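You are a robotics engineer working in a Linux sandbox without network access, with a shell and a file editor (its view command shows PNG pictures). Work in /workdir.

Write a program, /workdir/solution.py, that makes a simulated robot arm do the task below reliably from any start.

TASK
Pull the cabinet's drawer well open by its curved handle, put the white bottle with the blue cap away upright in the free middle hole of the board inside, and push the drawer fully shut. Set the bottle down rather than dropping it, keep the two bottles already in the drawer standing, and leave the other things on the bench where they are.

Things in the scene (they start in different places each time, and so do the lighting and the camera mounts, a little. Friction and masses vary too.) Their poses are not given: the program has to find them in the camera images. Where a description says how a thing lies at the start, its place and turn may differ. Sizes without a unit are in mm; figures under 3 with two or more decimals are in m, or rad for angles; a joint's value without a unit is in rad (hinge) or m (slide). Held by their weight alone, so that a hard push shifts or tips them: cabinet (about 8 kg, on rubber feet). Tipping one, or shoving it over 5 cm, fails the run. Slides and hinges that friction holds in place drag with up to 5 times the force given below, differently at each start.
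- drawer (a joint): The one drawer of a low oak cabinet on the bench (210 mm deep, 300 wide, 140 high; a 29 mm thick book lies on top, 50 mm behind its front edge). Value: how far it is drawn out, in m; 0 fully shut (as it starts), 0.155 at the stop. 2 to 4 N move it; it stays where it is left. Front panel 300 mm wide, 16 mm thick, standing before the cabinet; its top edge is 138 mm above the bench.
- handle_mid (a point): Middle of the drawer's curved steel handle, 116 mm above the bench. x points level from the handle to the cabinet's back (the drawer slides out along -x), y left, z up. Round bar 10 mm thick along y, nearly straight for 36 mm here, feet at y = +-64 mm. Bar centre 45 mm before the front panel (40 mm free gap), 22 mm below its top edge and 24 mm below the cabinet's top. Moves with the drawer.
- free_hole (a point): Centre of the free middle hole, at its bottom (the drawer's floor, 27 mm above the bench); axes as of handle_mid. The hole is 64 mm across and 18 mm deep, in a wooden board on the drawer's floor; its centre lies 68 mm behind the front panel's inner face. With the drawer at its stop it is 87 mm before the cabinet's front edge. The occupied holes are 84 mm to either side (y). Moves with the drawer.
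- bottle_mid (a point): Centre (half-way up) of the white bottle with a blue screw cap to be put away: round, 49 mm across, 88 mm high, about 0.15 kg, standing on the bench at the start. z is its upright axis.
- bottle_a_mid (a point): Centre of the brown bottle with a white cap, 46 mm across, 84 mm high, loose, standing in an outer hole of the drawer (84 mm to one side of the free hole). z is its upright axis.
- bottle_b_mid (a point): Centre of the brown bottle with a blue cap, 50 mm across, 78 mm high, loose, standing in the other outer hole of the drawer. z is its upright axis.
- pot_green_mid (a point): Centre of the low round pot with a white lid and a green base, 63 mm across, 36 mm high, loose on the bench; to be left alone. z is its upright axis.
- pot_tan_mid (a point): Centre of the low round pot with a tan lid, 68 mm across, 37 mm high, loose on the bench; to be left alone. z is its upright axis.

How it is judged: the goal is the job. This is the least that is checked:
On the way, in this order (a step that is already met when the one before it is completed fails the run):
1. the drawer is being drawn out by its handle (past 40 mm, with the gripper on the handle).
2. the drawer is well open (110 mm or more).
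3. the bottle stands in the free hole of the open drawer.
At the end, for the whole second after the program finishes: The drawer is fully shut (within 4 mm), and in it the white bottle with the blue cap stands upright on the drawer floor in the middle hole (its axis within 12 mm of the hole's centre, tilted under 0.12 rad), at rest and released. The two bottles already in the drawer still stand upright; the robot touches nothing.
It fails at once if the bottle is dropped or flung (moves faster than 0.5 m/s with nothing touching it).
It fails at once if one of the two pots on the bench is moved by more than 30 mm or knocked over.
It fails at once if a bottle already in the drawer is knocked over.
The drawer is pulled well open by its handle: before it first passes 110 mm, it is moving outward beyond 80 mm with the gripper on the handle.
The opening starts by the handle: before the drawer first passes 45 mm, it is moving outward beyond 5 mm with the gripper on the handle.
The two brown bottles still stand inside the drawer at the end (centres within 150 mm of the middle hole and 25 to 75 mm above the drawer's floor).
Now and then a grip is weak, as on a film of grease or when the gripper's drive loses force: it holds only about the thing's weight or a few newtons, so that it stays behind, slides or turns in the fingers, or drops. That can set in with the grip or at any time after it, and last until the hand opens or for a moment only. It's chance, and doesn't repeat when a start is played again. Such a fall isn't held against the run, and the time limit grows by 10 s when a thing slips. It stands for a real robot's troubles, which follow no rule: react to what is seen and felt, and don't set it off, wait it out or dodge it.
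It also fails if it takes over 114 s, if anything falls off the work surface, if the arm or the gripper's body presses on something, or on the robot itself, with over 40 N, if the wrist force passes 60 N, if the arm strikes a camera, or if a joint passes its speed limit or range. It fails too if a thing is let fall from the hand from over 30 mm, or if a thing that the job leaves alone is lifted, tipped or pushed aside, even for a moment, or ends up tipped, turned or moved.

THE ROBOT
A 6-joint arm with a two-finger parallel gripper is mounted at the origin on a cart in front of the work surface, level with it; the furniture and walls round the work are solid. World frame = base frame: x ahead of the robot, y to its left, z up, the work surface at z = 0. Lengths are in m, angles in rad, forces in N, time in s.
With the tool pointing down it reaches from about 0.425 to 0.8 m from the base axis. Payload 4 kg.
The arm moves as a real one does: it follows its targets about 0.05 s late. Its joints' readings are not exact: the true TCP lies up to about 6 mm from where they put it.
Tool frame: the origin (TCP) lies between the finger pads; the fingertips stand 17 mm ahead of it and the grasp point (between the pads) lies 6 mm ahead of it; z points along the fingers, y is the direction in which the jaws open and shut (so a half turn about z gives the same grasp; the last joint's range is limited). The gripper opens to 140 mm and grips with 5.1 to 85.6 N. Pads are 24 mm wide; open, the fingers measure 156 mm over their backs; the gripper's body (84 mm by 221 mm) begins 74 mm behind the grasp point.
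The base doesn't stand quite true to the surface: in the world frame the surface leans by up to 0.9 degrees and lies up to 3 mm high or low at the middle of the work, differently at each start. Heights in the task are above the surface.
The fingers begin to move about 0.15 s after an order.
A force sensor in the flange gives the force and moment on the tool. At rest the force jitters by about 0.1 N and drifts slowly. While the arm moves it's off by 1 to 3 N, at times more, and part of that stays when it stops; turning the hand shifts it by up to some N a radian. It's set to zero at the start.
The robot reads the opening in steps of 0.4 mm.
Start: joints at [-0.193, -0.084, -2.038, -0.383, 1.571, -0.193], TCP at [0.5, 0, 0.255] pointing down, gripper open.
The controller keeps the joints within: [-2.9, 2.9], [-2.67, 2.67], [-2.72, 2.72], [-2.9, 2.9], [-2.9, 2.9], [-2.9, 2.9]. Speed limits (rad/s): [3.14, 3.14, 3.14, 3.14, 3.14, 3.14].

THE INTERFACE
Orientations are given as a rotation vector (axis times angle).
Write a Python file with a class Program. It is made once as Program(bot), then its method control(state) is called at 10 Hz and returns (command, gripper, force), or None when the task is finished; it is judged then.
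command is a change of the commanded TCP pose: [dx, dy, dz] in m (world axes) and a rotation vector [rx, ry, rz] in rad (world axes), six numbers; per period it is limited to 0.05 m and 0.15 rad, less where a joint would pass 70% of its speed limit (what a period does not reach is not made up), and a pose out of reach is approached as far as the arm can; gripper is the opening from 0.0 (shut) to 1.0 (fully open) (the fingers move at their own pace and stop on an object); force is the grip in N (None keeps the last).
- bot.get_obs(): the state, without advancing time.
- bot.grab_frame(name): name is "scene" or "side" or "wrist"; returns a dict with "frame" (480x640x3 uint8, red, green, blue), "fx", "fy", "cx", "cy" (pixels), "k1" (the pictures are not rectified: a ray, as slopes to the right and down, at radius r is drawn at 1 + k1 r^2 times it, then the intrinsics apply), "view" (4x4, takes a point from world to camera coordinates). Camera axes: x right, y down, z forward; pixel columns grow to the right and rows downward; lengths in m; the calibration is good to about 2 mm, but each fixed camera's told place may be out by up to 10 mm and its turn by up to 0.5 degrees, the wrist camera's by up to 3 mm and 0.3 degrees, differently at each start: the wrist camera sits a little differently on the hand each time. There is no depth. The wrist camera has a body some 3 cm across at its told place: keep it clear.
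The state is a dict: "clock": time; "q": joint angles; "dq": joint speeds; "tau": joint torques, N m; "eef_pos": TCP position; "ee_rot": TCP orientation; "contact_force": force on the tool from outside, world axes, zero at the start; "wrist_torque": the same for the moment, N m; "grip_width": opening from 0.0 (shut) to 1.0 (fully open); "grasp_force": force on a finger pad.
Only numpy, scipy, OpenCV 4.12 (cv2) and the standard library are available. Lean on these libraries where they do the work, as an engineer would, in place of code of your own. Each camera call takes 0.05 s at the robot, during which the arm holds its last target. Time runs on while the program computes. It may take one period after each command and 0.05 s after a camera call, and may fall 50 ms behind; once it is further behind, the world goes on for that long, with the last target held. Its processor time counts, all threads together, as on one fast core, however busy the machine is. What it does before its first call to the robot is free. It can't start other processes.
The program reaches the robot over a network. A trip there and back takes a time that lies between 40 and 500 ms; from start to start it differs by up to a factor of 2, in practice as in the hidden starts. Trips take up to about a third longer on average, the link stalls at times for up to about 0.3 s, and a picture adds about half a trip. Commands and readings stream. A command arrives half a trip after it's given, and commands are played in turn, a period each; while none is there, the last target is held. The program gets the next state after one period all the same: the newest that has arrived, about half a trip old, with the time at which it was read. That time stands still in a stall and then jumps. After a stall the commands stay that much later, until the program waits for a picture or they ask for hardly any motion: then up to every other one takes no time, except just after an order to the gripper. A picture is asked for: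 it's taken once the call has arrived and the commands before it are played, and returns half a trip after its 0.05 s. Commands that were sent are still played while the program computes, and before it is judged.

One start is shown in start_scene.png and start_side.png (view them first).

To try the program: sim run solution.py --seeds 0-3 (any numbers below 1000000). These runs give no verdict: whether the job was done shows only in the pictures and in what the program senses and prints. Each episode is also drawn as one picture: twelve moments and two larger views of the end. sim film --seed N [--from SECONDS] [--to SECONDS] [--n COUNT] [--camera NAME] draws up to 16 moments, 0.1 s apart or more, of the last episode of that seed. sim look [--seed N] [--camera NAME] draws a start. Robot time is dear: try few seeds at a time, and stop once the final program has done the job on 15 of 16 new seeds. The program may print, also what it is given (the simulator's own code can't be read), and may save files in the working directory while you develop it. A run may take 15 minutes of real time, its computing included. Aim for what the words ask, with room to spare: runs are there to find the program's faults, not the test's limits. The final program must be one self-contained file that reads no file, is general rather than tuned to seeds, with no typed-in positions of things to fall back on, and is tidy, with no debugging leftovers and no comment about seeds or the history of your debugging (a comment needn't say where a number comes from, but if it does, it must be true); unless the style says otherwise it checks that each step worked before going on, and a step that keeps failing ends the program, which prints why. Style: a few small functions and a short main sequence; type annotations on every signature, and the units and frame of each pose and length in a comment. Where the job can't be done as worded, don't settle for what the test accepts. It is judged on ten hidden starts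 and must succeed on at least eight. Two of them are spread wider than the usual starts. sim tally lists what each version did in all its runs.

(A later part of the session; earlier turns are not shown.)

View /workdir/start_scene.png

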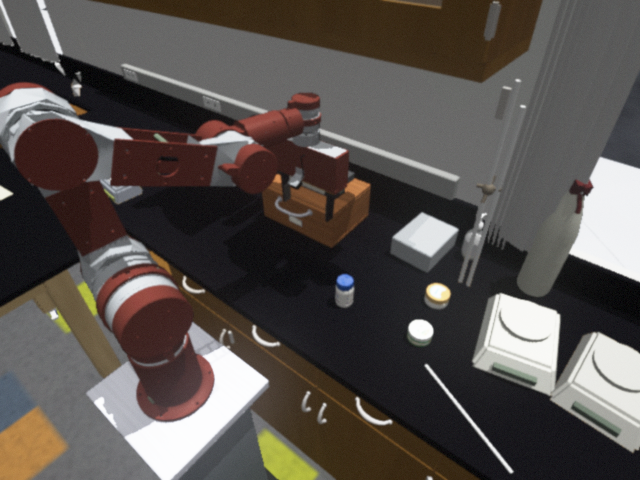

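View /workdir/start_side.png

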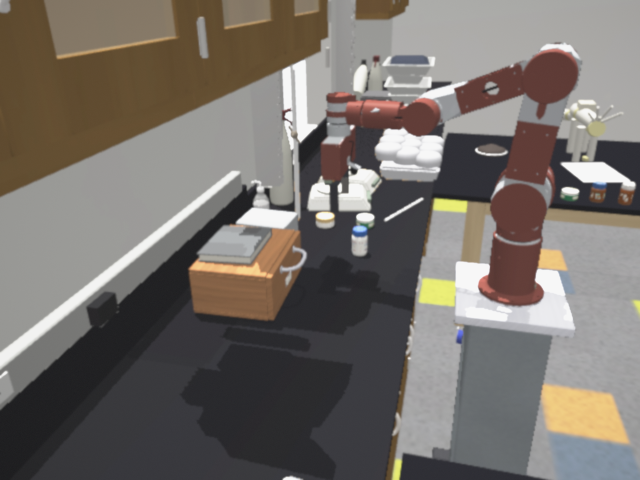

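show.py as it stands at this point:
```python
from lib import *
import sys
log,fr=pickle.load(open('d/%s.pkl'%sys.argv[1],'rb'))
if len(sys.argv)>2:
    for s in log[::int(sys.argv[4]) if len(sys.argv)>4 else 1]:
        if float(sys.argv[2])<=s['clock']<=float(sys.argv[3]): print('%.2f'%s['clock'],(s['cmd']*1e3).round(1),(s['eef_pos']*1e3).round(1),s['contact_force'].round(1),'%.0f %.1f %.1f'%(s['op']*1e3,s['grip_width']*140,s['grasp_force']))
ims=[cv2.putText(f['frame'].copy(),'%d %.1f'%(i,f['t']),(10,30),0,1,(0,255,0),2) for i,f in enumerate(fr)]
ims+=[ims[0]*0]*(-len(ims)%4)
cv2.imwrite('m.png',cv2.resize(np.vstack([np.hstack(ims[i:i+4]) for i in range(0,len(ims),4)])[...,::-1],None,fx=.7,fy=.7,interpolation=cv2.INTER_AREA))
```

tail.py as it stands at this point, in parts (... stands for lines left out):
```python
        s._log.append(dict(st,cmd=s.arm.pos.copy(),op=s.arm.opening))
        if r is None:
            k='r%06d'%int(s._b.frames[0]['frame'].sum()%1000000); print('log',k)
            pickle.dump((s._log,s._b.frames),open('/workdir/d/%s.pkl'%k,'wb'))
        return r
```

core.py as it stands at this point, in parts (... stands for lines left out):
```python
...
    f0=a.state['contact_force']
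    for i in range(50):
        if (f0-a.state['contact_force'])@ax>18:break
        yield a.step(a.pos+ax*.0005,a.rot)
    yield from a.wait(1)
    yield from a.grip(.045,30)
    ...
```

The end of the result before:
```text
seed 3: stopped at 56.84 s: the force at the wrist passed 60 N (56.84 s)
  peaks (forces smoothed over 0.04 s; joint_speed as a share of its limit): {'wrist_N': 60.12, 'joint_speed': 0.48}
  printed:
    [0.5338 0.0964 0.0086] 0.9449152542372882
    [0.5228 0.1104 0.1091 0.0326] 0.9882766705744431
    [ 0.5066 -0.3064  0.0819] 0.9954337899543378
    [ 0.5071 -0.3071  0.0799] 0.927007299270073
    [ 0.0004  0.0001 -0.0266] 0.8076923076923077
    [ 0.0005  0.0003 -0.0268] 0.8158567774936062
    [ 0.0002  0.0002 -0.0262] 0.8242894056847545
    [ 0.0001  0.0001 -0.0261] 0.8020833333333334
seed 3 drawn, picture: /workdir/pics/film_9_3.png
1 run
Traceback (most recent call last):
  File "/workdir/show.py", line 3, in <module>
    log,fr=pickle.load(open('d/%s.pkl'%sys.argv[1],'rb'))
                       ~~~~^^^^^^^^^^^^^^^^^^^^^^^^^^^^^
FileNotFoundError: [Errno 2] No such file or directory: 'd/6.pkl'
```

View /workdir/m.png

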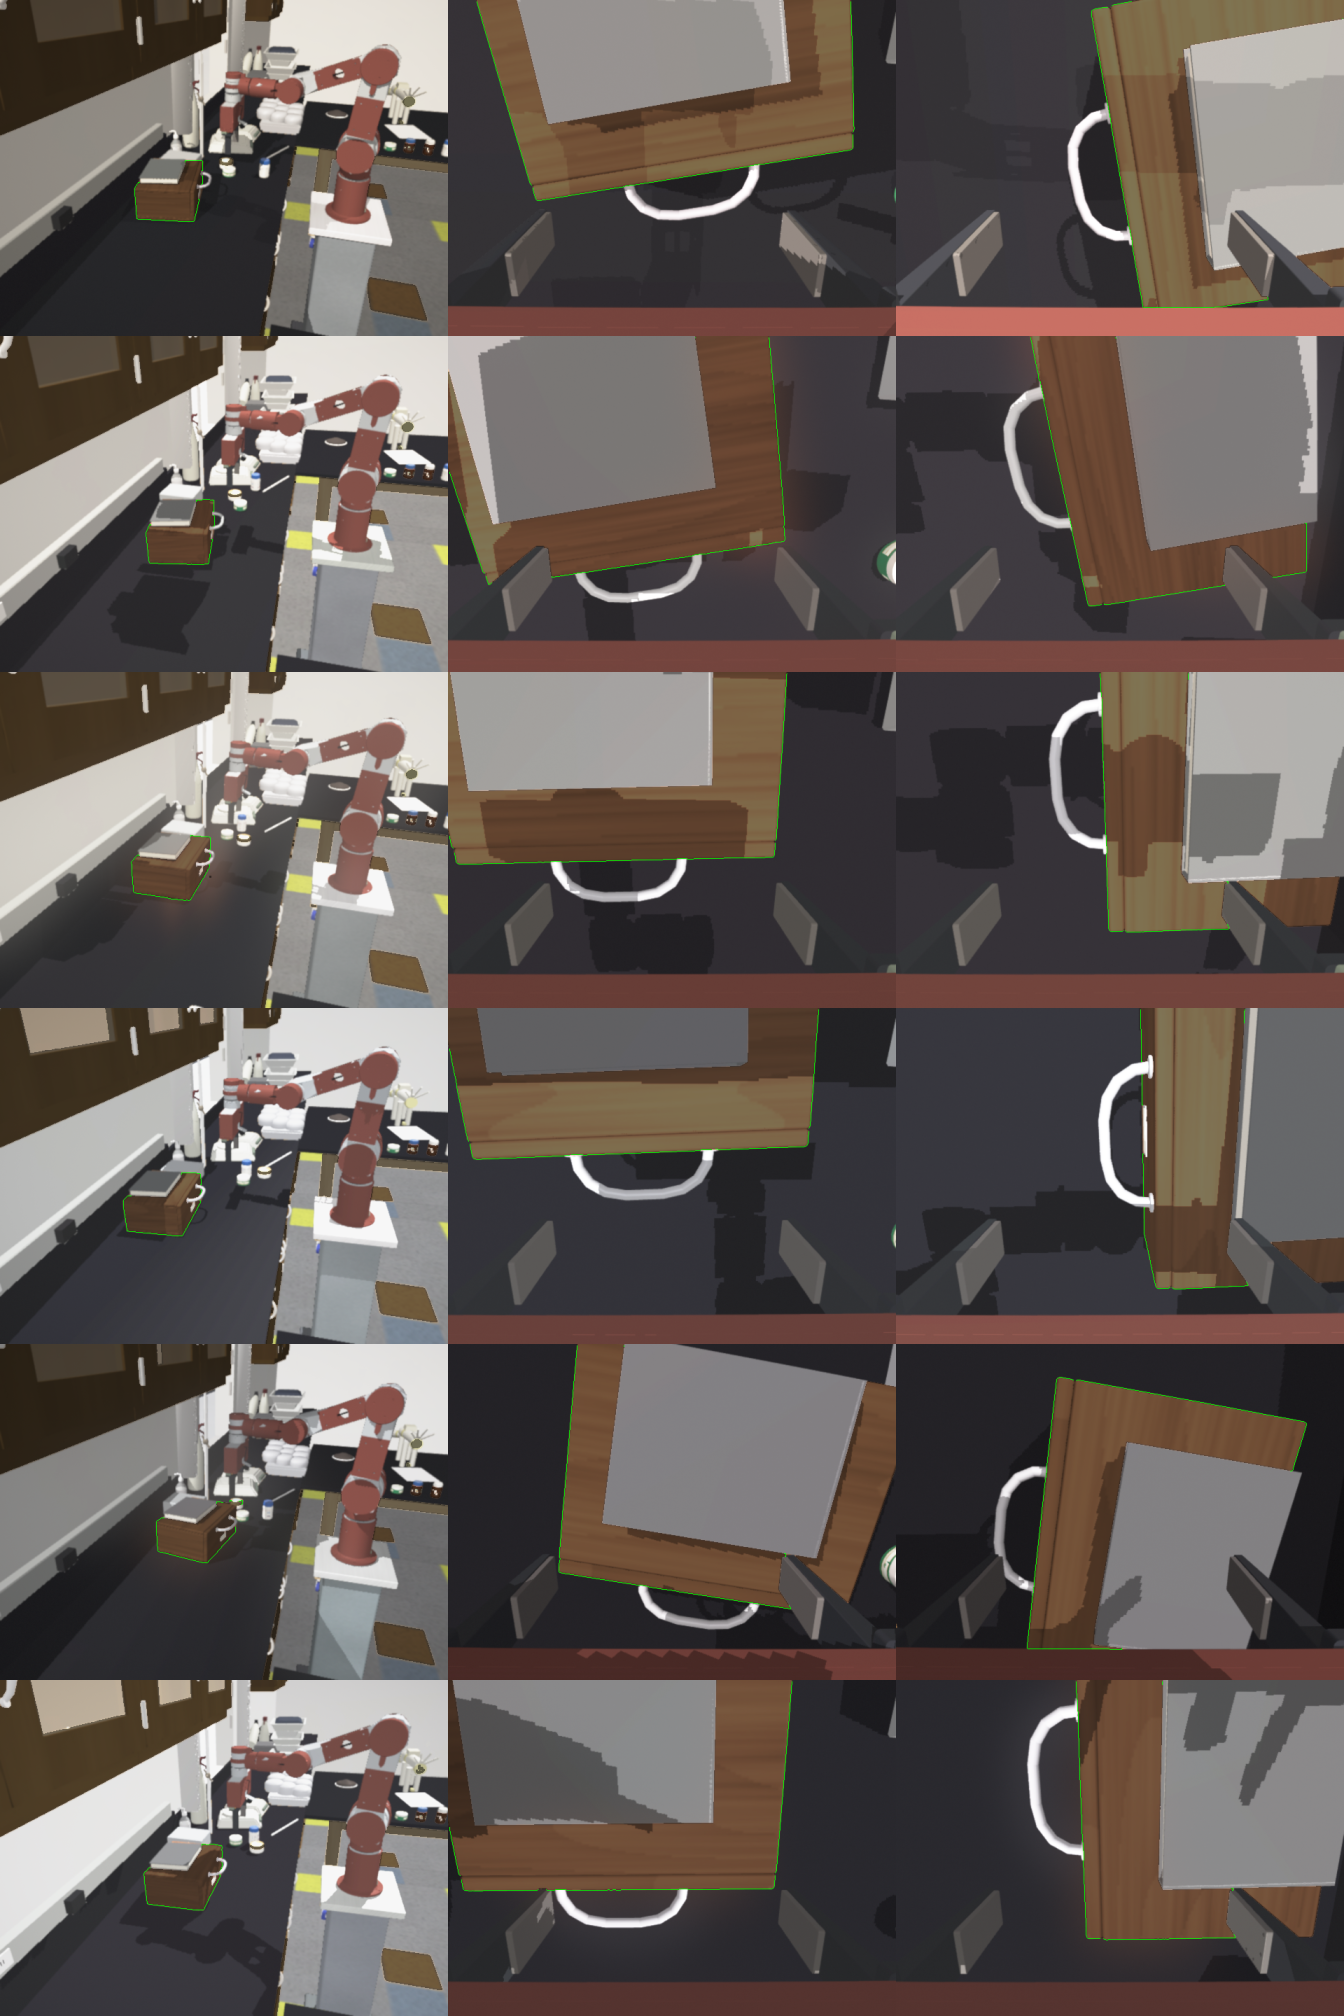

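View /workdir/pics/film_9_3.png

```bash
cd /workdir; cat > tail.py <<'E'

import pickle
np.set_printoptions(precision=4,suppress=True,linewidth=150)
_P=Program
class _Bot:
    def __init__(s,b): s.b=b; s.t=0; s.f=None
    def get_obs(s): return s.b.get_obs()
    def put(s,x): pickle.dump(x,s.f); s.f.flush()
    def grab_frame(s,n):
        f=s.b.grab_frame(n)
        if s.f is None:
            k='r%06d'%int(f['frame'].sum()%1000000); print('log',k); s.f=open('/workdir/d/%s.pkl'%k,'wb')
        s.put(dict(f,name=n,t=s.t)); return f
class Program(_P):
    def __init__(s,bot): s._b=_Bot(bot); super().__init__(s._b)
    def control(s,st):
        s._b.t=st['clock']
        r=super().control(st)
        s._b.put(dict(st,cmd=s.arm.pos.copy(),op=s.arm.opening))
        return r
E
cat >> lib.py <<'E'
def load(k):
    f=open('d/%s.pkl'%k,'rb');a=[]
    try:
        while 1:a.append(pickle.load(f))
    except EOFError: pass
    return [x for x in a if 'q' in x],[x for x in a if 'frame' in x]
E
sed -i "s/^log,fr=.*/log,fr=load(sys.argv[1])/" show.py
sed -i "s/a.pos+ax\*.0005/a.pos+ax*.0003/;s/range(50)/range(70)/;s/@ax>18/@ax>12/" core.py
cat core.py tail.py > dev.py; sim run dev.py --seeds 3 | tee o.txt; python3 show.py $(awk '/log r/{print $2}' o.txt) 6 99 2
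```

View /workdir/m.png

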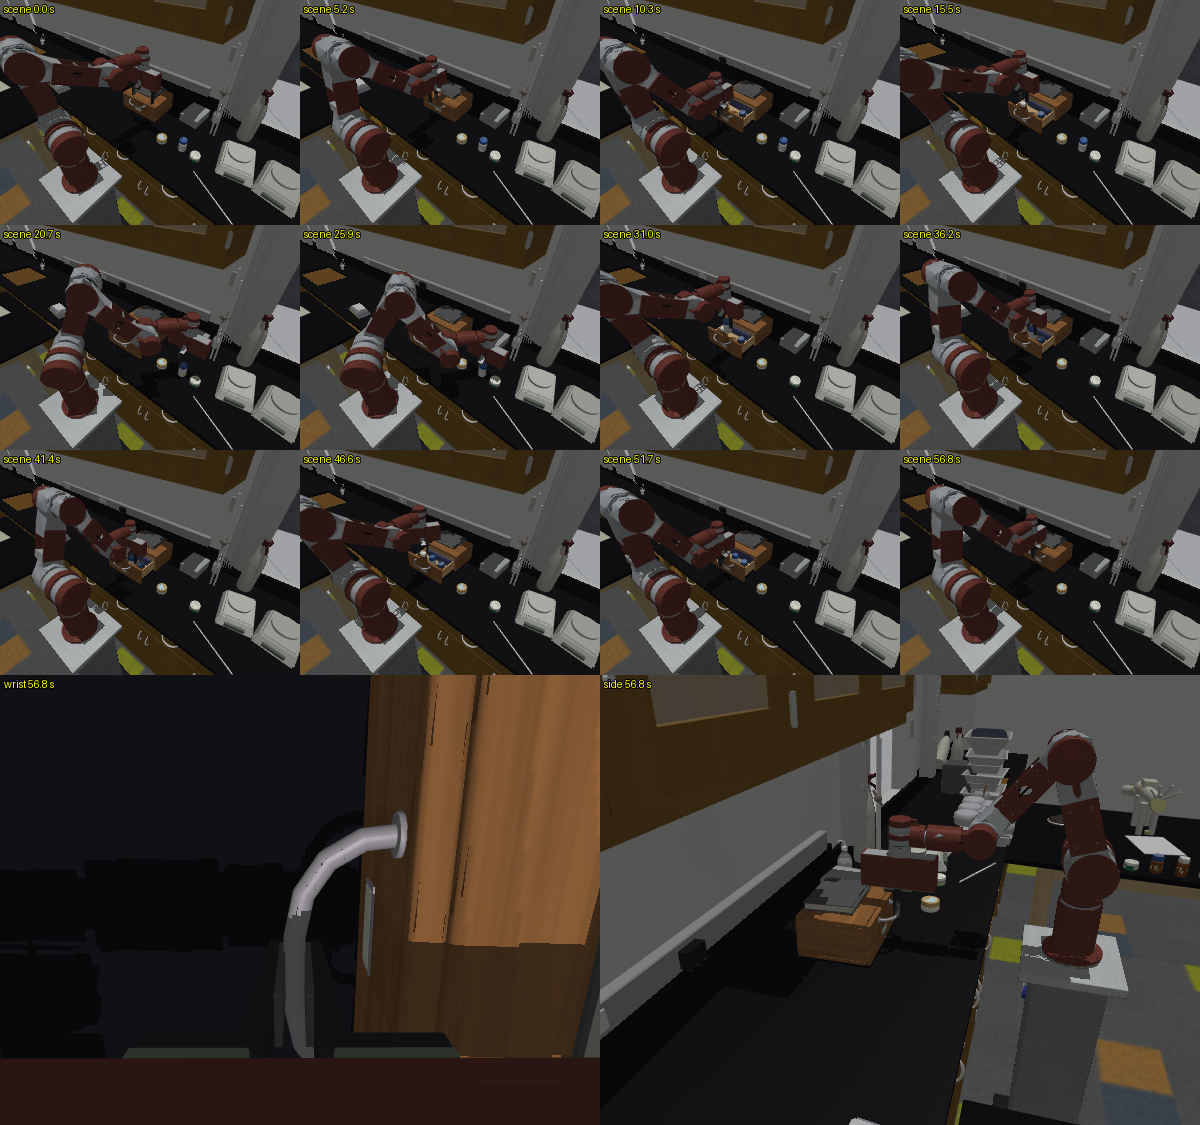

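```text
seed 3: ran (63.48 s)
  peaks (forces smoothed over 0.04 s; joint_speed as a share of its limit): {'wrist_N': 54.02, 'joint_speed': 0.48}
  printed:
    log r698678
    [0.5338 0.0964 0.0086] 0.9449152542372882
    [0.5228 0.1104 0.1091 0.0326] 0.9882766705744431
    [ 0.5066 -0.3064  0.0819] 0.9954337899543378
    [ 0.5071 -0.3071  0.0799] 0.927007299270073
    [ 0.0004  0.0001 -0.0266] 0.8076923076923077
    [ 0.0005  0.0003 -0.0268] 0.8158567774936062
    [ 0.0002  0.0002 -0.0262] 0.8242894056847545
    [ 0.0001  0.0001 -0.0261] 0.8020833333333334
seed 3 drawn, picture: /workdir/pics/film_10_3.png
1 run
6.02 [520.8 110.3 113.1] [520.8 110.3 113.5] [-1.7  0.1 -1.2] 45 45.0 0.0
6.22 [520.8 110.3 113.1] [520.9 110.3 113.6] [-1.9  0.1 -0.4] 45 45.0 0.0
6.42 [520.8 110.3 113.1] [520.9 110.3 113.6] [-1.5  0.2 -0.6] 45 45.0 0.0
6.62 [520.8 110.3 113.1] [520.8 110.4 113.6] [-1.5  0.3 -0.1] 0 45.0 0.0
6.82 [520.8 110.3 113.1] [520.8 110.3 113.5] [-1.6  0.2  0.1] 0 45.0 0.0
7.02 [520.8 110.3 113.1] [520.8 110.3 113.5] [-1.8  0.4 -0.1] 0 34.5 0.0
7.22 [520.8 110.3 113.1] [521.1 110.4 113.8] [ 5.6 -0.2 -4.8] 0 9.3 30.0
7.42 [520.8 110.3 113.1] [521.1 110.4 113.8] [ 3.8  0.1 -4.1] 0 9.3 30.0
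7.62 [520.8 110.3 113.1] [521.1 110.3 113.8] [ 3.7 -0.2 -3.9] 0 9.3 30.0
7.82 [520.8 110.3 113.1] [521.2 110.4 113.8] [ 3.9 -0.1 -3.8] 0 9.3 30.0
8.02 [520.2 110.3 113.1] [521.2 110.3 113.8] [ 3.7 -0.1 -3.8] 0 9.3 30.0
8.22 [515.7 110.1 113.1] [521.1 110.3 113.8] [ 3.8 -0.1 -4. ] 0 9.3 30.0
8.42 [506.9 109.9 113.1] [520.9 110.3 113.9] [ 7.9  0.  -7.8] 0 9.3 30.0
8.62 [494.5 109.4 113.1] [516.7 110.2 113.8] [ 7.7  0.6 -8.1] 0 9.3 30.0
8.82 [479.2 108.9 113.1] [508.  110.  113.7] [ 8.2  0.1 -9.1] 0 9.3 30.0
9.02 [461.9 108.4 113.1] [495.6 109.7 113.6] [ 8.2  0.4 -9.8] 0 9.3 30.0
9.22 [443.8 107.8 113.1] [480.2 109.2 113.4] [  7.6   0.4 -10.5] 0 9.3 30.0
9.42 [425.9 107.2 113.1] [462.6 108.8 113.2] [  7.9   0.5 -12. ] 0 9.3 30.0
9.62 [409.5 106.7 113.1] [444.2 108.3 113. ] [  8.1   0.2 -13.4] 0 9.3 30.0
9.82 [395.5 106.2 113.1] [426.  107.8 112.9] [  8.6   0.9 -15.5] 0 9.3 30.0
10.02 [384.8 105.9 113.1] [409.2 107.3 112.7] [  8.3   1.8 -16.8] 0 9.3 30.0
10.22 [378.1 105.7 113.1] [394.8 106.9 112.6] [  8.    0.7 -18.5] 0 9.3 30.0
10.42 [375.8 105.6 113.1] [383.7 106.6 112.5] [  6.9   1.5 -20.3] 0 9.3 30.0
10.62 [375.8 105.6 113.1] [376.7 106.4 112.4] [  7.8   1.1 -20.6] 0 9.3 30.0
10.82 [375.8 105.6 113.1] [374.1 106.4 112.4] [  8.3   1.3 -20.4] 0 9.3 30.0
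11.02 [375.8 105.6 113.1] [373.9 106.4 112.3] [  6.9   1.4 -19.2] 0 9.3 30.0
11.22 [375.8 105.6 113.1] [374.  106.3 112.4] [  6.8   1.3 -19.5] 0 9.3 30.0
11.42 [375.8 105.6 113.1] [374.  106.4 112.4] [  6.9   1.2 -19.2] 45 9.3 30.0
11.62 [375.8 105.6 113.1] [374.  106.4 112.4] [  6.8   1.2 -19. ] 45 9.3 30.0
11.82 [375.8 105.6 113.1] [376.4 106.2 114.9] [-0.8  0.  -0.2] 45 19.8 0.0
12.02 [375.8 105.6 113.1] [376.2 105.9 114.6] [-2.  -0.4 -1. ] 45 44.2 0.0
12.22 [375.8 105.6 113.1] [375.8 105.7 113.8] [-2.1 -0.5 -1.3] 45 45.0 0.0
12.42 [375.8 105.6 113.1] [375.9 105.6 113.6] [-1.5 -0.7 -0.7] 45 45.0 0.0
12.62 [375.8 105.6 113.1] [375.8 105.6 113.5] [-1.6 -0.4 -1.3] 45 45.0 0.0
12.82 [375.8 105.6 123.3] [375.8 105.6 113.5] [-1.9 -0.3 -1.3] 45 45.0 0.0
13.02 [375.8 105.6 172.8] [375.8 105.6 113.5] [-2.  -0.3 -1.2] 45 45.0 0.0
13.22 [376.3 105.6 183.3] [373.1 105.7 119. ] [-1.6  1.2 -1.3] 45 45.0 0.0
13.42 [379.5 105.7 185.3] [375.8 105.2 169.8] [-2.9 -2.5 -0.7] 45 45.0 0.0
13.62 [385.7 105.9 189. ] [376.3 105.  184.5] [-1.4 -2.5 -1.4] 45 45.0 0.0
13.82 [394.1 106.2 194.1] [378.3 105.5 184. ] [-1.2 -1.  -0.8] 45 45.0 0.0
14.02 [403.8 106.5 200. ] [384.2 105.6 187.5] [-1.9  0.1 -0.4] 45 45.0 0.0
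14.22 [413.8 106.8 206.1] [392.5 105.8 192.4] [-1.5 -0.3 -0.9] 45 45.0 0.0
14.42 [423.  107.1 211.6] [402.2 106.  198.1] [-0.9 -0.8 -1.1] 45 45.0 0.0
14.62 [430.4 107.4 216.1] [412.2 106.3 204. ] [-0.6 -1.4 -1.7] 45 45.0 0.0
14.82 [435.2 107.5 219. ] [421.5 106.6 209.5] [-1.1 -0.6 -0.6] 45 45.0 0.0
15.02 [436.8 107.6 220. ] [429.  106.8 214. ] [-1.4 -1.1 -1.6] 45 45.0 0.0
15.22 [436.8 107.6 220. ] [434.  106.9 216.9] [-0.4 -0.6 -0.5] 45 45.0 0.0
15.42 [436.8 107.6 220. ] [435.9 107.1 218.4] [ 0.1 -0.7 -1.4] 45 45.0 0.0
15.62 [436.8 107.6 220. ] [436.3 107.4 219.2] [ 0.1 -0.4 -1. ] 45 45.0 0.0
15.82 [436.8 107.6 220. ] [436.7 107.5 220.1] [ 0.8 -0.7 -0.8] 45 45.0 0.0
16.47 [437.2  98.3 219.6] [436.8 107.6 220.5] [ 0.3 -0.8 -0.6] 45 45.0 0.0
16.67 [438.4  71.5 218.3] [436.8 107.6 220.5] [ 0.5 -0.8 -0.6] 45 45.0 0.0
16.87 [440.2  29.4 216.2] [437.5  99.7 220.6] [-0.4  0.1 -1.1] 45 45.0 0.0
17.07 [442.6 -24.2 213.7] [438.2  73.3 218.8] [ 0.  -0.4 -0.8] 45 45.0 0.0
17.27 [445.2 -84.5 210.7] [440.   31.9 216.9] [ 0.5 -1.5 -2. ] 45 45.0 0.0
17.47 [ 447.9 -146.3  207.8] [442.1 -21.  214.7] [-0.1 -0.8 -1.9] 45 45.0 0.0
17.67 [ 450.5 -203.9  205. ] [444.6 -81.  211.6] [ 0.2 -1.1 -0.5] 45 45.0 0.0
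17.87 [ 452.6 -252.3  202.7] [ 447.2 -142.7  208.4] [-0.9  1.1 -1. ] 45 45.0 0.0
18.07 [ 454.1 -287.1  201. ] [ 449.6 -200.7  205.2] [-0.  -0.4 -0.6] 45 45.0 0.0
18.27 [ 454.9 -305.4  200.1] [ 451.7 -249.7  202.5] [ 1.1  1.  -1.5] 45 45.0 0.0
18.47 [ 455.  -307.7  200. ] [ 453.2 -285.6  200.5] [-0.3  0.1 -1.6] 45 45.0 0.0
18.67 [ 455.  -307.7  200. ] [ 454.7 -304.8  200.4] [-1.   0.5 -1.1] 45 45.0 0.0
18.87 [ 455.  -307.7  200. ] [ 455.1 -307.5  200.4] [ 0.   0.1 -0.7] 45 45.0 0.0
19.07 [ 455.  -307.7  200. ] [ 455.1 -307.5  200.3] [ 0.2 -0.2 -1.2] 45 45.0 0.0
19.27 [ 459.9 -307.6  192.8] [ 455.  -307.5  200.3] [-0.5 -0.4 -0.5] 75 45.0 0.0
19.92 [ 488.8 -306.8  150.9] [ 455.1 -307.6  200.4] [-0.  -0.6 -0.6] 75 45.0 0.0
20.12 [ 506.6 -306.4  125. ] [ 459.9 -308.8  197. ] [-1.8 -1.2 -0.3] 75 45.0 0.0
20.32 [ 506.6 -306.4  125. ] [ 486.6 -307.8  155. ] [-0.   0.1 -1.1] 75 71.7 0.0
20.52 [ 506.6 -306.4  125. ] [ 504.4 -305.2  121.8] [ 0.1 -0.5 -2. ] 75 74.8 0.0
20.72 [ 506.6 -306.4  125. ] [ 507.2 -306.9  126.4] [-0.8 -0.3 -0.2] 75 74.8 0.0
20.92 [ 506.6 -306.4  125. ] [ 507.  -306.9  126.4] [-0.1 -0.  -1. ] 75 74.8 0.0
21.57 [ 506.6 -306.4  120.8] [ 506.7 -306.5  125.8] [ 0.  -0.8 -0.6] 75 74.8 0.0
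21.77 [ 506.7 -306.6  109.2] [ 506.6 -306.4  125.6] [-0.1 -0.6 -0.2] 75 74.8 0.0
21.97 [ 506.8 -306.7   92.9] [ 506.8 -306.6  122. ] [-0.2  0.3 -0.4] 75 74.8 0.0
22.17 [ 506.9 -306.8   75.5] [ 506.7 -306.5  110.2] [-0.4 -0.9 -1.2] 75 74.8 0.0
22.37 [ 507.  -307.    61.1] [ 506.8 -306.6   93.9] [-0.5 -0.1 -0.4] 75 74.8 0.0
22.57 [ 507. -307.   53.] [ 506.9 -306.7   76.5] [-0.2  0.1 -0.2] 75 74.8 0.0
22.77 [ 507.1 -307.1   51.9] [ 507.  -306.8   61.9] [ 0.7  0.1 -1.2] 75 74.8 0.0
22.97 [ 507.1 -307.1   51.9] [ 507.  -306.9   53.5] [ 1.1 -0.5 -0.3] 75 74.8 0.0
23.17 [ 507.1 -307.1   51.9] [ 507.2 -307.    52.4] [ 0.6 -0.1 -0.9] 75 74.8 0.0
23.37 [ 507.1 -307.1   51.9] [ 507.1 -307.    52.4] [ 0.9 -0.3 -0.5] 75 74.8 0.0
23.57 [ 507.1 -307.1   51.9] [ 507.1 -307.1   52.4] [ 0.8 -0.1 -1.1] 0 74.8 0.0
23.77 [ 507.1 -307.1   51.9] [ 507.  -307.    52.3] [ 0.2 -0.2 -1.1] 0 74.8 0.0
23.97 [ 507.1 -307.1   51.9] [ 507.1 -307.    52.3] [ 0.5  0.  -0.7] 0 74.8 0.0
24.17 [ 507.1 -307.1   51.9] [ 507.1 -307.1   52.4] [ 0.4 -0.6 -1. ] 0 47.7 25.0
24.37 [ 507.1 -307.1   51.9] [ 507.  -307.1   52.4] [ 0.  -0.  -0.6] 0 47.7 25.0
24.57 [ 507.1 -307.1   51.9] [ 507.1 -307.1   52.4] [ 0.1  0.  -0.7] 0 47.7 25.0
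24.77 [ 507.1 -307.1   51.9] [ 507.  -307.1   52.3] [ 0.2 -0.  -0.8] 0 47.7 25.0
24.97 [ 507.1 -307.1   51.9] [ 507.1 -307.1   52.4] [ 0.2 -0.  -0.9] 0 47.7 25.0
25.17 [ 507.1 -307.1   51.9] [ 507.1 -307.1   52.4] [ 0.1 -0.  -0.8] 0 47.7 25.0
25.37 [ 507.1 -307.1   51.9] [ 507.1 -307.1   52.3] [ 0.4  0.  -0.4] 0 47.7 25.0
25.57 [ 507.1 -307.1   51.9] [ 507.1 -307.    52.3] [ 0.1  0.2 -0.9] 0 47.7 25.0
25.77 [ 507.1 -307.1   51.9] [ 507.1 -307.    52.3] [ 0.5 -0.  -0.6] 0 47.7 25.0
25.97 [ 507.1 -307.1   51.9] [ 507.1 -307.1   52.4] [ 0.3  0.1 -0.7] 0 47.7 25.0
26.17 [ 507.1 -307.1   51.9] [ 507.1 -307.1   52.4] [ 0.2  0.2 -0.6] 0 47.7 25.0
26.82 [ 507.1 -307.1   71.6] [ 507.  -307.1   52.4] [ 0.2  0.2 -0.8] 0 47.7 25.0
27.02 [ 507.1 -307.1  121.4] [ 507.1 -307.1   52.4] [ 0.3 -0.2 -0.5] 0 47.7 25.0
27.22 [ 507.1 -307.1  178. ] [ 505.4 -305.8   67.5] [ 0.  -0.1 -3.8] 0 47.7 25.0
27.42 [ 507.1 -307.1  214.9] [ 505.8 -306.1  116.9] [-0.1 -0.1 -3.4] 0 47.7 25.0
27.62 [ 507.1 -307.1  220. ] [ 506.5 -306.6  175.5] [ 1.7 -1.2 -2.7] 0 47.7 25.0
27.82 [ 507.1 -307.1  220. ] [ 507.  -306.9  215.5] [-0.1 -1.1 -1.3] 0 47.7 25.0
28.02 [ 507.1 -307.1  220. ] [ 506.3 -306.6  220.2] [-0.3 -0.7 -3.3] 0 47.7 25.0
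28.22 [ 507.1 -307.1  220. ] [ 506.4 -306.5  219.4] [-0.2 -0.3 -2.4] 0 47.7 25.0
28.42 [ 506.7 -304.9  220. ] [ 506.8 -306.9  220.1] [ 0.5 -0.3 -2.5] 0 47.7 25.0
29.07 [ 503.9 -288.3  220. ] [ 507.  -307.1  220.4] [ 0.6 -0.4 -2.5] 0 47.7 25.0
29.27 [ 498.5 -256.4  220. ] [ 506.8 -305.9  220.3] [-0.2 -1.4 -1.9] 0 47.7 25.0
29.47 [ 490.9 -211.8  220. ] [ 504.  -289.7  220.3] [ 0.1 -0.7 -2.9] 0 47.7 25.0
29.67 [ 481.8 -158.2  220. ] [ 498.9 -258.3  220.8] [ 1.2 -0.5 -2.4] 0 47.7 25.0
29.87 [471.9 -99.7 220. ] [ 491.6 -214.3  221.3] [ 0.4 -0.5 -2.1] 0 47.7 25.0
30.07 [462.  -41.3 220. ] [ 482.6 -161.   221.6] [-0.2 -0.7 -2.3] 0 47.7 25.0
30.27 [452.9  12.3 220. ] [ 473.2 -102.9  222.4] [-0.7 -0.5 -2. ] 0 47.7 25.0
30.47 [445.4  56.9 220. ] [463.2 -44.3 222.5] [ 0.5 -2.1 -2.9] 0 47.7 25.0
30.67 [440.   88.8 220. ] [453.9   9.8 222.6] [ 0.4 -1.3 -1.5] 0 47.7 25.0
30.87 [437.2 105.5 220. ] [446.3  55.1 222.7] [ 0.9 -0.6 -2.3] 0 47.7 25.0
31.07 [436.8 107.6 220. ] [440.5  87.8 222.6] [ 0.9 -0.8 -2.6] 0 47.7 25.0
31.27 [436.8 107.6 220. ] [437.2 105.1 221.5] [-0.1 -0.6 -2.8] 0 47.7 25.0
31.47 [436.8 107.6 220. ] [436.8 107.5 220.7] [ 0.1 -0.4 -2.6] 0 47.7 25.0
31.67 [436.8 107.6 220. ] [436.8 107.7 220.5] [-0.1 -0.3 -2.4] 0 47.7 25.0
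31.87 [447.1 107.9 217.1] [436.8 107.6 220.5] [-0.4 -1.  -2. ] 0 47.7 25.0
32.51 [496.5 109.5 202.9] [436.8 107.6 220.5] [-0.5 -0.6 -2.3] 0 47.7 25.0
32.71 [506.8 109.8 200. ] [445.8 107.5 218.8] [-0.9 -2.3 -1.1] 0 47.7 25.0
32.91 [506.8 109.8 200. ] [493.1 109.5 203.4] [ 1.2  1.1 -1.9] 0 47.7 25.0
33.11 [506.8 109.8 200. ] [506.8 108.9 198.1] [ 0.2 -0.9 -1.7] 0 47.7 25.0
33.31 [506.8 109.8 200. ] [506.9 109.7 200.9] [-0.2  0.2 -3.1] 0 47.7 25.0
33.51 [506.8 109.8 199.1] [506.8 109.7 200.8] [-0.6 -0.6 -2.9] 0 47.7 25.0
34.16 [506.8 109.8 191.9] [506.9 109.8 200.9] [-0.1 -0.5 -3.1] 0 47.7 25.0
34.36 [506.8 109.8 178.8] [507.2 109.9 200.9] [-0.  -0.1 -2.3] 0 47.7 25.0
34.56 [506.8 109.8 161.9] [506.9 109.9 193.4] [-0.1 -0.1 -2.5] 0 47.7 25.0
34.76 [506.8 109.8 144.4] [506.9 109.9 180. ] [-0.5 -0.3 -2.2] 0 47.7 25.0
34.96 [506.8 109.8 129.1] [506.8 109.9 163.2] [-0.2 -0.2 -2.2] 0 47.7 25.0
35.16 [506.8 109.8 118.7] [506.8 109.9 145.5] [-1.  -0.2 -2.7] 0 47.7 25.0
35.36 [506.8 109.8 115. ] [506.8 109.9 129.9] [ 0.7 -0.2 -1.9] 0 47.7 25.0
35.56 [506.8 109.8 115. ] [506.8 109.9 119.4] [ 0.6 -0.3 -1.9] 0 47.7 25.0
35.76 [506.8 109.8 115. ] [506.8 109.9 115.5] [ 0.6 -0.8 -1.7] 0 47.7 25.0
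35.96 [506.8 109.8 115. ] [506.9 109.9 115.5] [ 0.3 -0.5 -2. ] 0 47.7 25.0
36.16 [506.8 109.8 115. ] [506.8 109.9 115.5] [ 0.1 -0.4 -2.1] 0 47.7 25.0
36.81 [506.8 109.8 113. ] [506.8 109.9 115.5] [-0.1 -0.2 -2.1] 0 47.7 25.0
37.01 [506.8 109.8 111. ] [506.8 109.9 115.5] [-0.  -0.3 -1.9] 0 47.7 25.0
37.21 [506.8 109.8 109. ] [506.8 109.9 113.9] [ 0.2  0.1 -1.9] 0 47.7 25.0
37.41 [506.8 109.8 107. ] [506.8 109.9 111.7] [ 0.3 -0.2 -1.6] 0 47.7 25.0
37.61 [506.8 109.8 105. ] [506.8 109.9 109.6] [ 0.3 -0.6 -2.4] 0 47.7 25.0
37.81 [506.8 109.8 103. ] [506.8 109.9 107.6] [-0.4 -0.4 -1.9] 0 47.7 25.0
38.01 [506.8 109.8 101. ] [506.8 109.9 105.6] [-0.8 -0.2 -2.2] 0 47.7 25.0
38.21 [506.8 109.8  99. ] [506.8 109.9 103.6] [ 0.1 -1.2 -2.1] 0 47.7 25.0
38.41 [506.8 109.8  97. ] [506.8 109.8 101.6] [-0.2 -0.4 -2. ] 0 47.7 25.0
38.61 [506.8 109.8  95. ] [506.8 109.9  99.6] [ 0.1 -0.7 -2.2] 0 47.7 25.0
38.81 [506.8 109.8  93. ] [506.8 109.9  97.6] [-0.1 -0.6 -2. ] 0 47.7 25.0
39.01 [506.8 109.8  91. ] [506.8 109.9  95.6] [-0.2 -0.4 -1.8] 0 47.7 25.0
39.21 [506.8 109.8  89. ] [506.8 109.9  93.6] [ 0.2 -0.5 -1.3] 0 47.7 25.0
39.41 [506.8 109.8  87. ] [506.8 109.9  91.6] [ 0.3  0.5 -1.8] 0 47.7 25.0
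39.61 [506.8 109.8  85. ] [506.8 109.9  89.6] [-0.4 -0.3 -0.7] 0 47.7 25.0
39.81 [506.8 109.8  83. ] [506.8 109.9  87.6] [-0.9 -0.5 -1.5] 0 47.7 25.0
40.01 [506.8 109.8  81. ] [506.8 109.9  85.6] [-0.5 -0.7 -1.7] 0 47.7 25.0
40.21 [506.8 109.8  79. ] [506.8 109.8  83.6] [-0.5 -0.5 -2.2] 0 47.7 25.0
40.41 [506.8 109.8  79. ] [506.8 109.9  81.6] [-0.2 -0.5 -2.3] 0 47.7 25.0
40.61 [506.8 109.8  79. ] [508.2 109.9  81.2] [-2.6 -0.5  7.3] 0 47.7 25.0
40.81 [506.8 109.8  79. ] [508.4 109.9  81.2] [-2.7 -0.1  7.6] 0 47.7 25.0
41.01 [506.8 109.8  79. ] [508.4 109.9  81.2] [-2.7 -0.1  7.5] 0 47.7 25.0
41.21 [506.8 109.8  79. ] [508.4 109.9  81.2] [-2.5 -0.1  7.7] 0 47.7 25.0
41.86 [506.8 109.8  79. ] [508.4 109.9  81.2] [-2.6 -0.4  7.8] 70 47.7 25.0
42.06 [506.8 109.8  79. ] [508.4 109.9  81.2] [-2.7 -0.1  7.7] 70 47.7 25.0
42.26 [506.8 109.8  79. ] [506.8 109.8  79.5] [-0.9 -1.  -2.2] 70 58.2 0.0
42.46 [506.8 109.8  79. ] [506.7 109.9  79.4] [ 0.2  0.5 -1.5] 70 69.8 0.0
42.66 [506.8 109.8  79. ] [506.7 109.8  79.4] [ 0.3  0.5 -0.9] 70 70.2 0.0
42.86 [506.8 109.8  79. ] [506.7 109.8  79.3] [ 0.2  0.5 -1.3] 70 70.2 0.0
43.06 [506.8 109.8  79. ] [506.6 109.8  79.3] [ 0.3  0.2 -1.3] 70 70.2 0.0
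43.26 [506.8 109.8  85. ] [506.6 109.8  79.3] [ 0.1  0.5 -1. ] 70 70.2 0.0
43.46 [506.8 109.8 126. ] [506.6 109.8  79.3] [-0.1  0.1 -1. ] 70 70.2 0.0
43.66 [506.8 109.8 177.2] [504.4 109.8  81.7] [ 0.1 -0.8 -1.7] 70 70.2 0.0
43.86 [506.8 109.8 200. ] [504.8 109.6 120.9] [-0.2 -0.8 -1. ] 70 70.2 0.0
44.06 [506.8 109.8 200. ] [506.1 109.9 174.7] [-1.3  0.2 -1.2] 70 70.2 0.0
44.26 [506.8 109.8 200. ] [507.  110.  201.4] [ 0.  -0.4  0.3] 70 70.2 0.0
44.46 [506.8 109.8 200. ] [506.  109.8 199.6] [-0.6 -0.9 -0.5] 70 70.2 0.0
44.66 [506.8 109.8 200. ] [506.1 109.9 199.6] [-0.2 -0.4 -1.2] 70 70.2 0.0
45.31 [503.3 109.7 199.7] [506.7 109.9 200.3] [-0.5 -0.3 -1.3] 45 70.2 0.0
45.51 [493.2 109.4 198.9] [506.7 109.9 200.3] [-0.8  0.2 -1.3] 45 70.2 0.0
45.71 [477.6 108.9 197.5] [503.8 109.8 199.9] [-0.2 -0.5 -0.3] 45 59.3 0.0
45.91 [458.1 108.3 195.9] [494.1 109.5 199.3] [-0.6 -0.3 -0.9] 45 45.4 0.0
46.11 [437.  107.6 194.1] [478.8 109.2 198.2] [-0.8  0.1 -1.5] 45 45.0 0.0
46.31 [416.4 106.9 192.4] [459.5 108.6 196.8] [-0.5  0.  -0.7] 45 45.0 0.0
46.51 [398.7 106.3 190.9] [438.9 108.  195.7] [-1.6 -0.5 -1.3] 45 45.0 0.0
46.71 [385.6 105.9 189.8] [418.2 107.4 194.1] [-1.3  0.4 -1.5] 45 45.0 0.0
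46.91 [378.7 105.7 189.2] [400.3 106.8 192.8] [-1.4  0.4 -1.3] 45 45.0 0.0
47.11 [377.8 105.6 188. ] [387.  106.3 191.8] [-1.7 -1.6 -1.5] 45 45.0 0.0
47.31 [377.8 105.6 179.5] [379.7 106.  191.3] [-2.3 -1.4 -1.2] 45 45.0 0.0
47.51 [377.8 105.6 164.6] [378.1 105.9 189.6] [-1.7 -0.5 -0.7] 45 45.0 0.0
47.71 [377.8 105.6 146.5] [378.1 105.6 181. ] [-1.1 -0.   0.4] 45 45.0 0.0
47.91 [377.8 105.6 129.5] [378.1 105.6 166.1] [-1.1 -0.1 -0.6] 45 45.0 0.0
48.11 [377.8 105.6 117.4] [378.1 105.6 148.1] [-2.1 -1.  -0.2] 45 45.0 0.0
48.31 [377.8 105.6 113.1] [378.1 105.7 130.8] [-1.4  0.2 -0.6] 45 45.0 0.0
48.51 [377.8 105.6 113.1] [378.  105.7 118.2] [-2.2  0.3 -0.6] 45 45.0 0.0
48.71 [377.8 105.6 113.1] [377.9 105.7 113.5] [-2.3  0.4 -0.2] 45 45.0 0.0
48.91 [377.8 105.6 113.1] [378.  105.6 113.5] [-1.7  0.1 -0.5] 45 45.0 0.0
49.11 [377.8 105.6 113.1] [378.  105.6 113.6] [-1.3 -0.1 -0.7] 45 45.0 0.0
49.31 [377.8 105.6 113.1] [378.  105.6 113.7] [-1.4 -0.6 -0.5] 0 45.0 0.0
49.51 [377.8 105.6 113.1] [377.9 105.6 113.6] [-1.2 -0.4 -0.2] 0 45.0 0.0
49.71 [377.8 105.6 113.1] [377.9 105.6 113.7] [-1.1 -0.5 -0.6] 0 34.5 0.0
49.91 [377.8 105.6 113.1] [377.1 105.7 113. ] [-5.9 -1.4  1.8] 0 9.3 30.0
50.11 [377.8 105.6 113.1] [377.1 105.7 113.1] [-6.3 -1.1  2.2] 0 9.3 30.0
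50.31 [377.8 105.6 113.1] [377.1 105.7 113. ] [-6.  -1.1  2.3] 0 9.3 30.0
50.51 [377.8 105.6 113.1] [377.1 105.7 113.1] [-6.1 -1.   2.1] 0 9.3 30.0
50.71 [378.5 105.7 113.1] [377.1 105.7 113.1] [-6.2 -1.   2.4] 0 9.3 30.0
50.91 [383.3 105.8 113.1] [377.1 105.7 113. ] [-6.  -1.1  2.2] 0 9.3 30.0
51.11 [392.8 106.1 113.1] [377.1 105.7 113. ] [-11.5  -1.6   6.8] 0 9.3 30.0
51.31 [406.  106.6 113.1] [381.6 105.8 113. ] [-10.7  -1.2   6. ] 0 9.3 30.0
51.51 [422.1 107.1 113.1] [390.9 106.  113.1] [-11.2  -1.1   7.2] 0 9.3 30.0
51.71 [439.8 107.7 113.1] [404.2 106.4 113.3] [-11.4  -1.2   8.6] 0 9.3 30.0
51.91 [457.8 108.3 113.1] [420.5 106.9 113.6] [-11.3  -2.5   9. ] 0 9.3 30.0
52.11 [474.9 108.8 113.1] [438.5 107.3 113.8] [-12.5  -1.8  10.4] 0 9.3 30.0
52.31 [489.7 109.3 113.1] [456.9 107.8 114.1] [-11.9  -2.2  12.4] 0 9.3 30.0
52.51 [501.1 109.7 113.1] [474.3 108.3 114.3] [-11.5  -1.8  13.4] 0 9.3 30.0
52.71 [508.3 109.9 113.1] [489.6 108.7 114.5] [-10.9  -3.3  14. ] 0 9.3 30.0
52.91 [510.8 110.  113.1] [501.4 109.  114.7] [-11.3  -2.4  14.4] 0 9.3 30.0
53.11 [510.8 110.  113.1] [509.  109.2 114.8] [-11.1  -3.   14.1] 0 9.3 30.0
53.31 [510.8 110.  113.1] [511.8 109.3 114.8] [-11.   -2.6  14.9] 0 9.3 30.0
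53.51 [510.8 110.  113.1] [511.9 109.3 114.9] [-10.2  -2.3  13.8] 0 9.3 30.0
53.71 [510.8 110.  113.1] [511.9 109.3 114.8] [-10.5  -2.2  14.1] 0 9.3 30.0
53.91 [511.4 110.  113.1] [511.9 109.3 114.8] [-10.2  -2.3  14. ] 0 9.3 30.0
54.11 [512.  110.  113.1] [511.9 109.3 114.8] [-10.   -2.3  13.8] 0 9.3 30.0
54.31 [512.6 110.  113.1] [512.4 109.3 114.9] [-10.9  -2.5  15.1] 0 9.3 30.0
54.51 [513.2 110.1 113.1] [513.  109.3 114.8] [-10.9  -3.   15. ] 0 9.3 30.0
54.71 [513.8 110.1 113.1] [513.6 109.3 114.9] [-11.1  -2.5  15. ] 0 9.3 30.0
54.91 [514.4 110.1 113.1] [514.2 109.3 114.9] [-11.5  -2.9  14.8] 0 9.3 30.0
55.11 [515.  110.1 113.1] [514.8 109.4 114.9] [-11.3  -2.6  14.7] 0 9.3 30.0
55.31 [515.6 110.1 113.1] [515.4 109.4 114.9] [-10.9  -3.2  15.1] 0 9.3 30.0
55.51 [516.2 110.2 113.1] [516.  109.4 114.9] [-12.   -2.8  14.5] 0 9.3 30.0
55.71 [516.8 110.2 113.1] [516.6 109.4 114.9] [-11.6  -3.1  15.2] 0 9.3 30.0
55.91 [517.4 110.2 113.1] [517.2 109.4 114.9] [-11.5  -2.6  15.2] 0 9.3 30.0
56.11 [518.  110.2 113.1] [517.9 109.5 114.9] [-11.3  -3.3  15. ] 0 9.3 30.0
56.31 [518.6 110.2 113.1] [518.5 109.5 114.9] [-11.   -3.4  14.3] 0 9.3 30.0
56.51 [519.2 110.3 113.1] [519.1 109.5 114.9] [-10.8  -3.5  14.2] 0 9.3 30.0
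56.71 [519.8 110.3 113.1] [519.7 109.5 114.9] [-10.5  -3.   14.8] 0 9.3 30.0
56.91 [520.4 110.3 113.1] [520.3 109.5 114.9] [-10.6  -3.3  14.7] 0 9.3 30.0
57.11 [521.  110.3 113.1] [520.9 109.6 115. ] [-10.6  -3.5  14.9] 0 9.3 30.0
57.31 [521.6 110.3 113.1] [521.5 109.6 115. ] [-10.5  -2.6  15. ] 0 9.3 30.0
57.51 [522.2 110.4 113.1] [522.1 109.6 115. ] [-10.3  -3.   15.5] 0 9.3 30.0
57.71 [522.8 110.4 113.1] [522.7 109.6 115. ] [-10.1  -3.2  15.4] 0 9.3 30.0
57.91 [523.4 110.4 113.1] [523.3 109.6 114.9] [-10.4  -3.1  15.2] 0 9.3 30.0
58.11 [524.  110.4 113.1] [523.4 109.6 114.9] [-20.6  -4.4  24. ] 0 9.3 30.0
58.31 [524.  110.4 113.1] [523.5 109.7 114.8] [-29.7  -4.9  31.6] 0 9.3 30.0
58.51 [524.  110.4 113.1] [523.5 109.6 114.7] [-38.1  -5.7  38.1] 0 9.3 30.0
58.71 [524.  110.4 113.1] [523.5 109.6 114.7] [-38.7  -6.1  38.4] 0 9.3 30.0
58.91 [524.  110.4 113.1] [523.5 109.7 114.7] [-38.4  -6.   38.6] 0 9.3 30.0
59.11 [524.  110.4 113.1] [523.5 109.6 114.7] [-38.5  -5.9  38.6] 0 9.3 30.0
59.31 [524.  110.4 113.1] [523.5 109.7 114.7] [-38.6  -6.   38.6] 45 9.3 30.0
59.51 [524.  110.4 113.1] [523.6 109.7 114.7] [-38.5  -6.1  38.5] 45 9.3 30.0
59.71 [524.  110.4 113.1] [522.7 110.1 112.2] [-3.5 -1.7 -1.4] 45 19.8 0.0
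59.91 [524.  110.4 113.1] [523.2 110.7 112.3] [-2.  -0.2 -0.6] 45 44.2 0.0
60.11 [524.  110.4 113.1] [523.6 110.6 112.8] [-1.5 -0.4 -0.8] 45 45.0 0.0
60.31 [524.  110.4 113.1] [524.  110.5 113.4] [-1.6 -0.6 -1.4] 45 45.0 0.0
60.51 [524.  110.4 113.1] [524.  110.6 113.6] [-1.8 -0.6 -1.3] 45 45.0 0.0
60.71 [524.  110.4 123.3] [524.  110.6 113.6] [-1.7 -0.5 -1.1] 45 45.0 0.0
60.91 [524.  110.4 172.8] [524.1 110.6 113.7] [-1.5 -0.3 -0.4] 45 45.0 0.0
61.11 [524.  110.4 183.1] [521.9 110.6 119.8] [-1.7 -0.1 -0.9] 45 45.0 0.0
61.31 [524.  110.4 183.1] [524.6 110.5 171.4] [-2.1 -1.1  0.2] 45 45.0 0.0
61.51 [524.  110.4 183.1] [524.7 110.8 186. ] [-1.6 -0.4 -0.2] 45 45.0 0.0
61.71 [524.  110.4 183.1] [523.5 110.6 182.9] [-0.7 -0.   0.4] 45 45.0 0.0
61.91 [524.  110.4 183.1] [523.4 110.6 182.8] [-1.2  0.3 -0.5] 45 45.0 0.0
```

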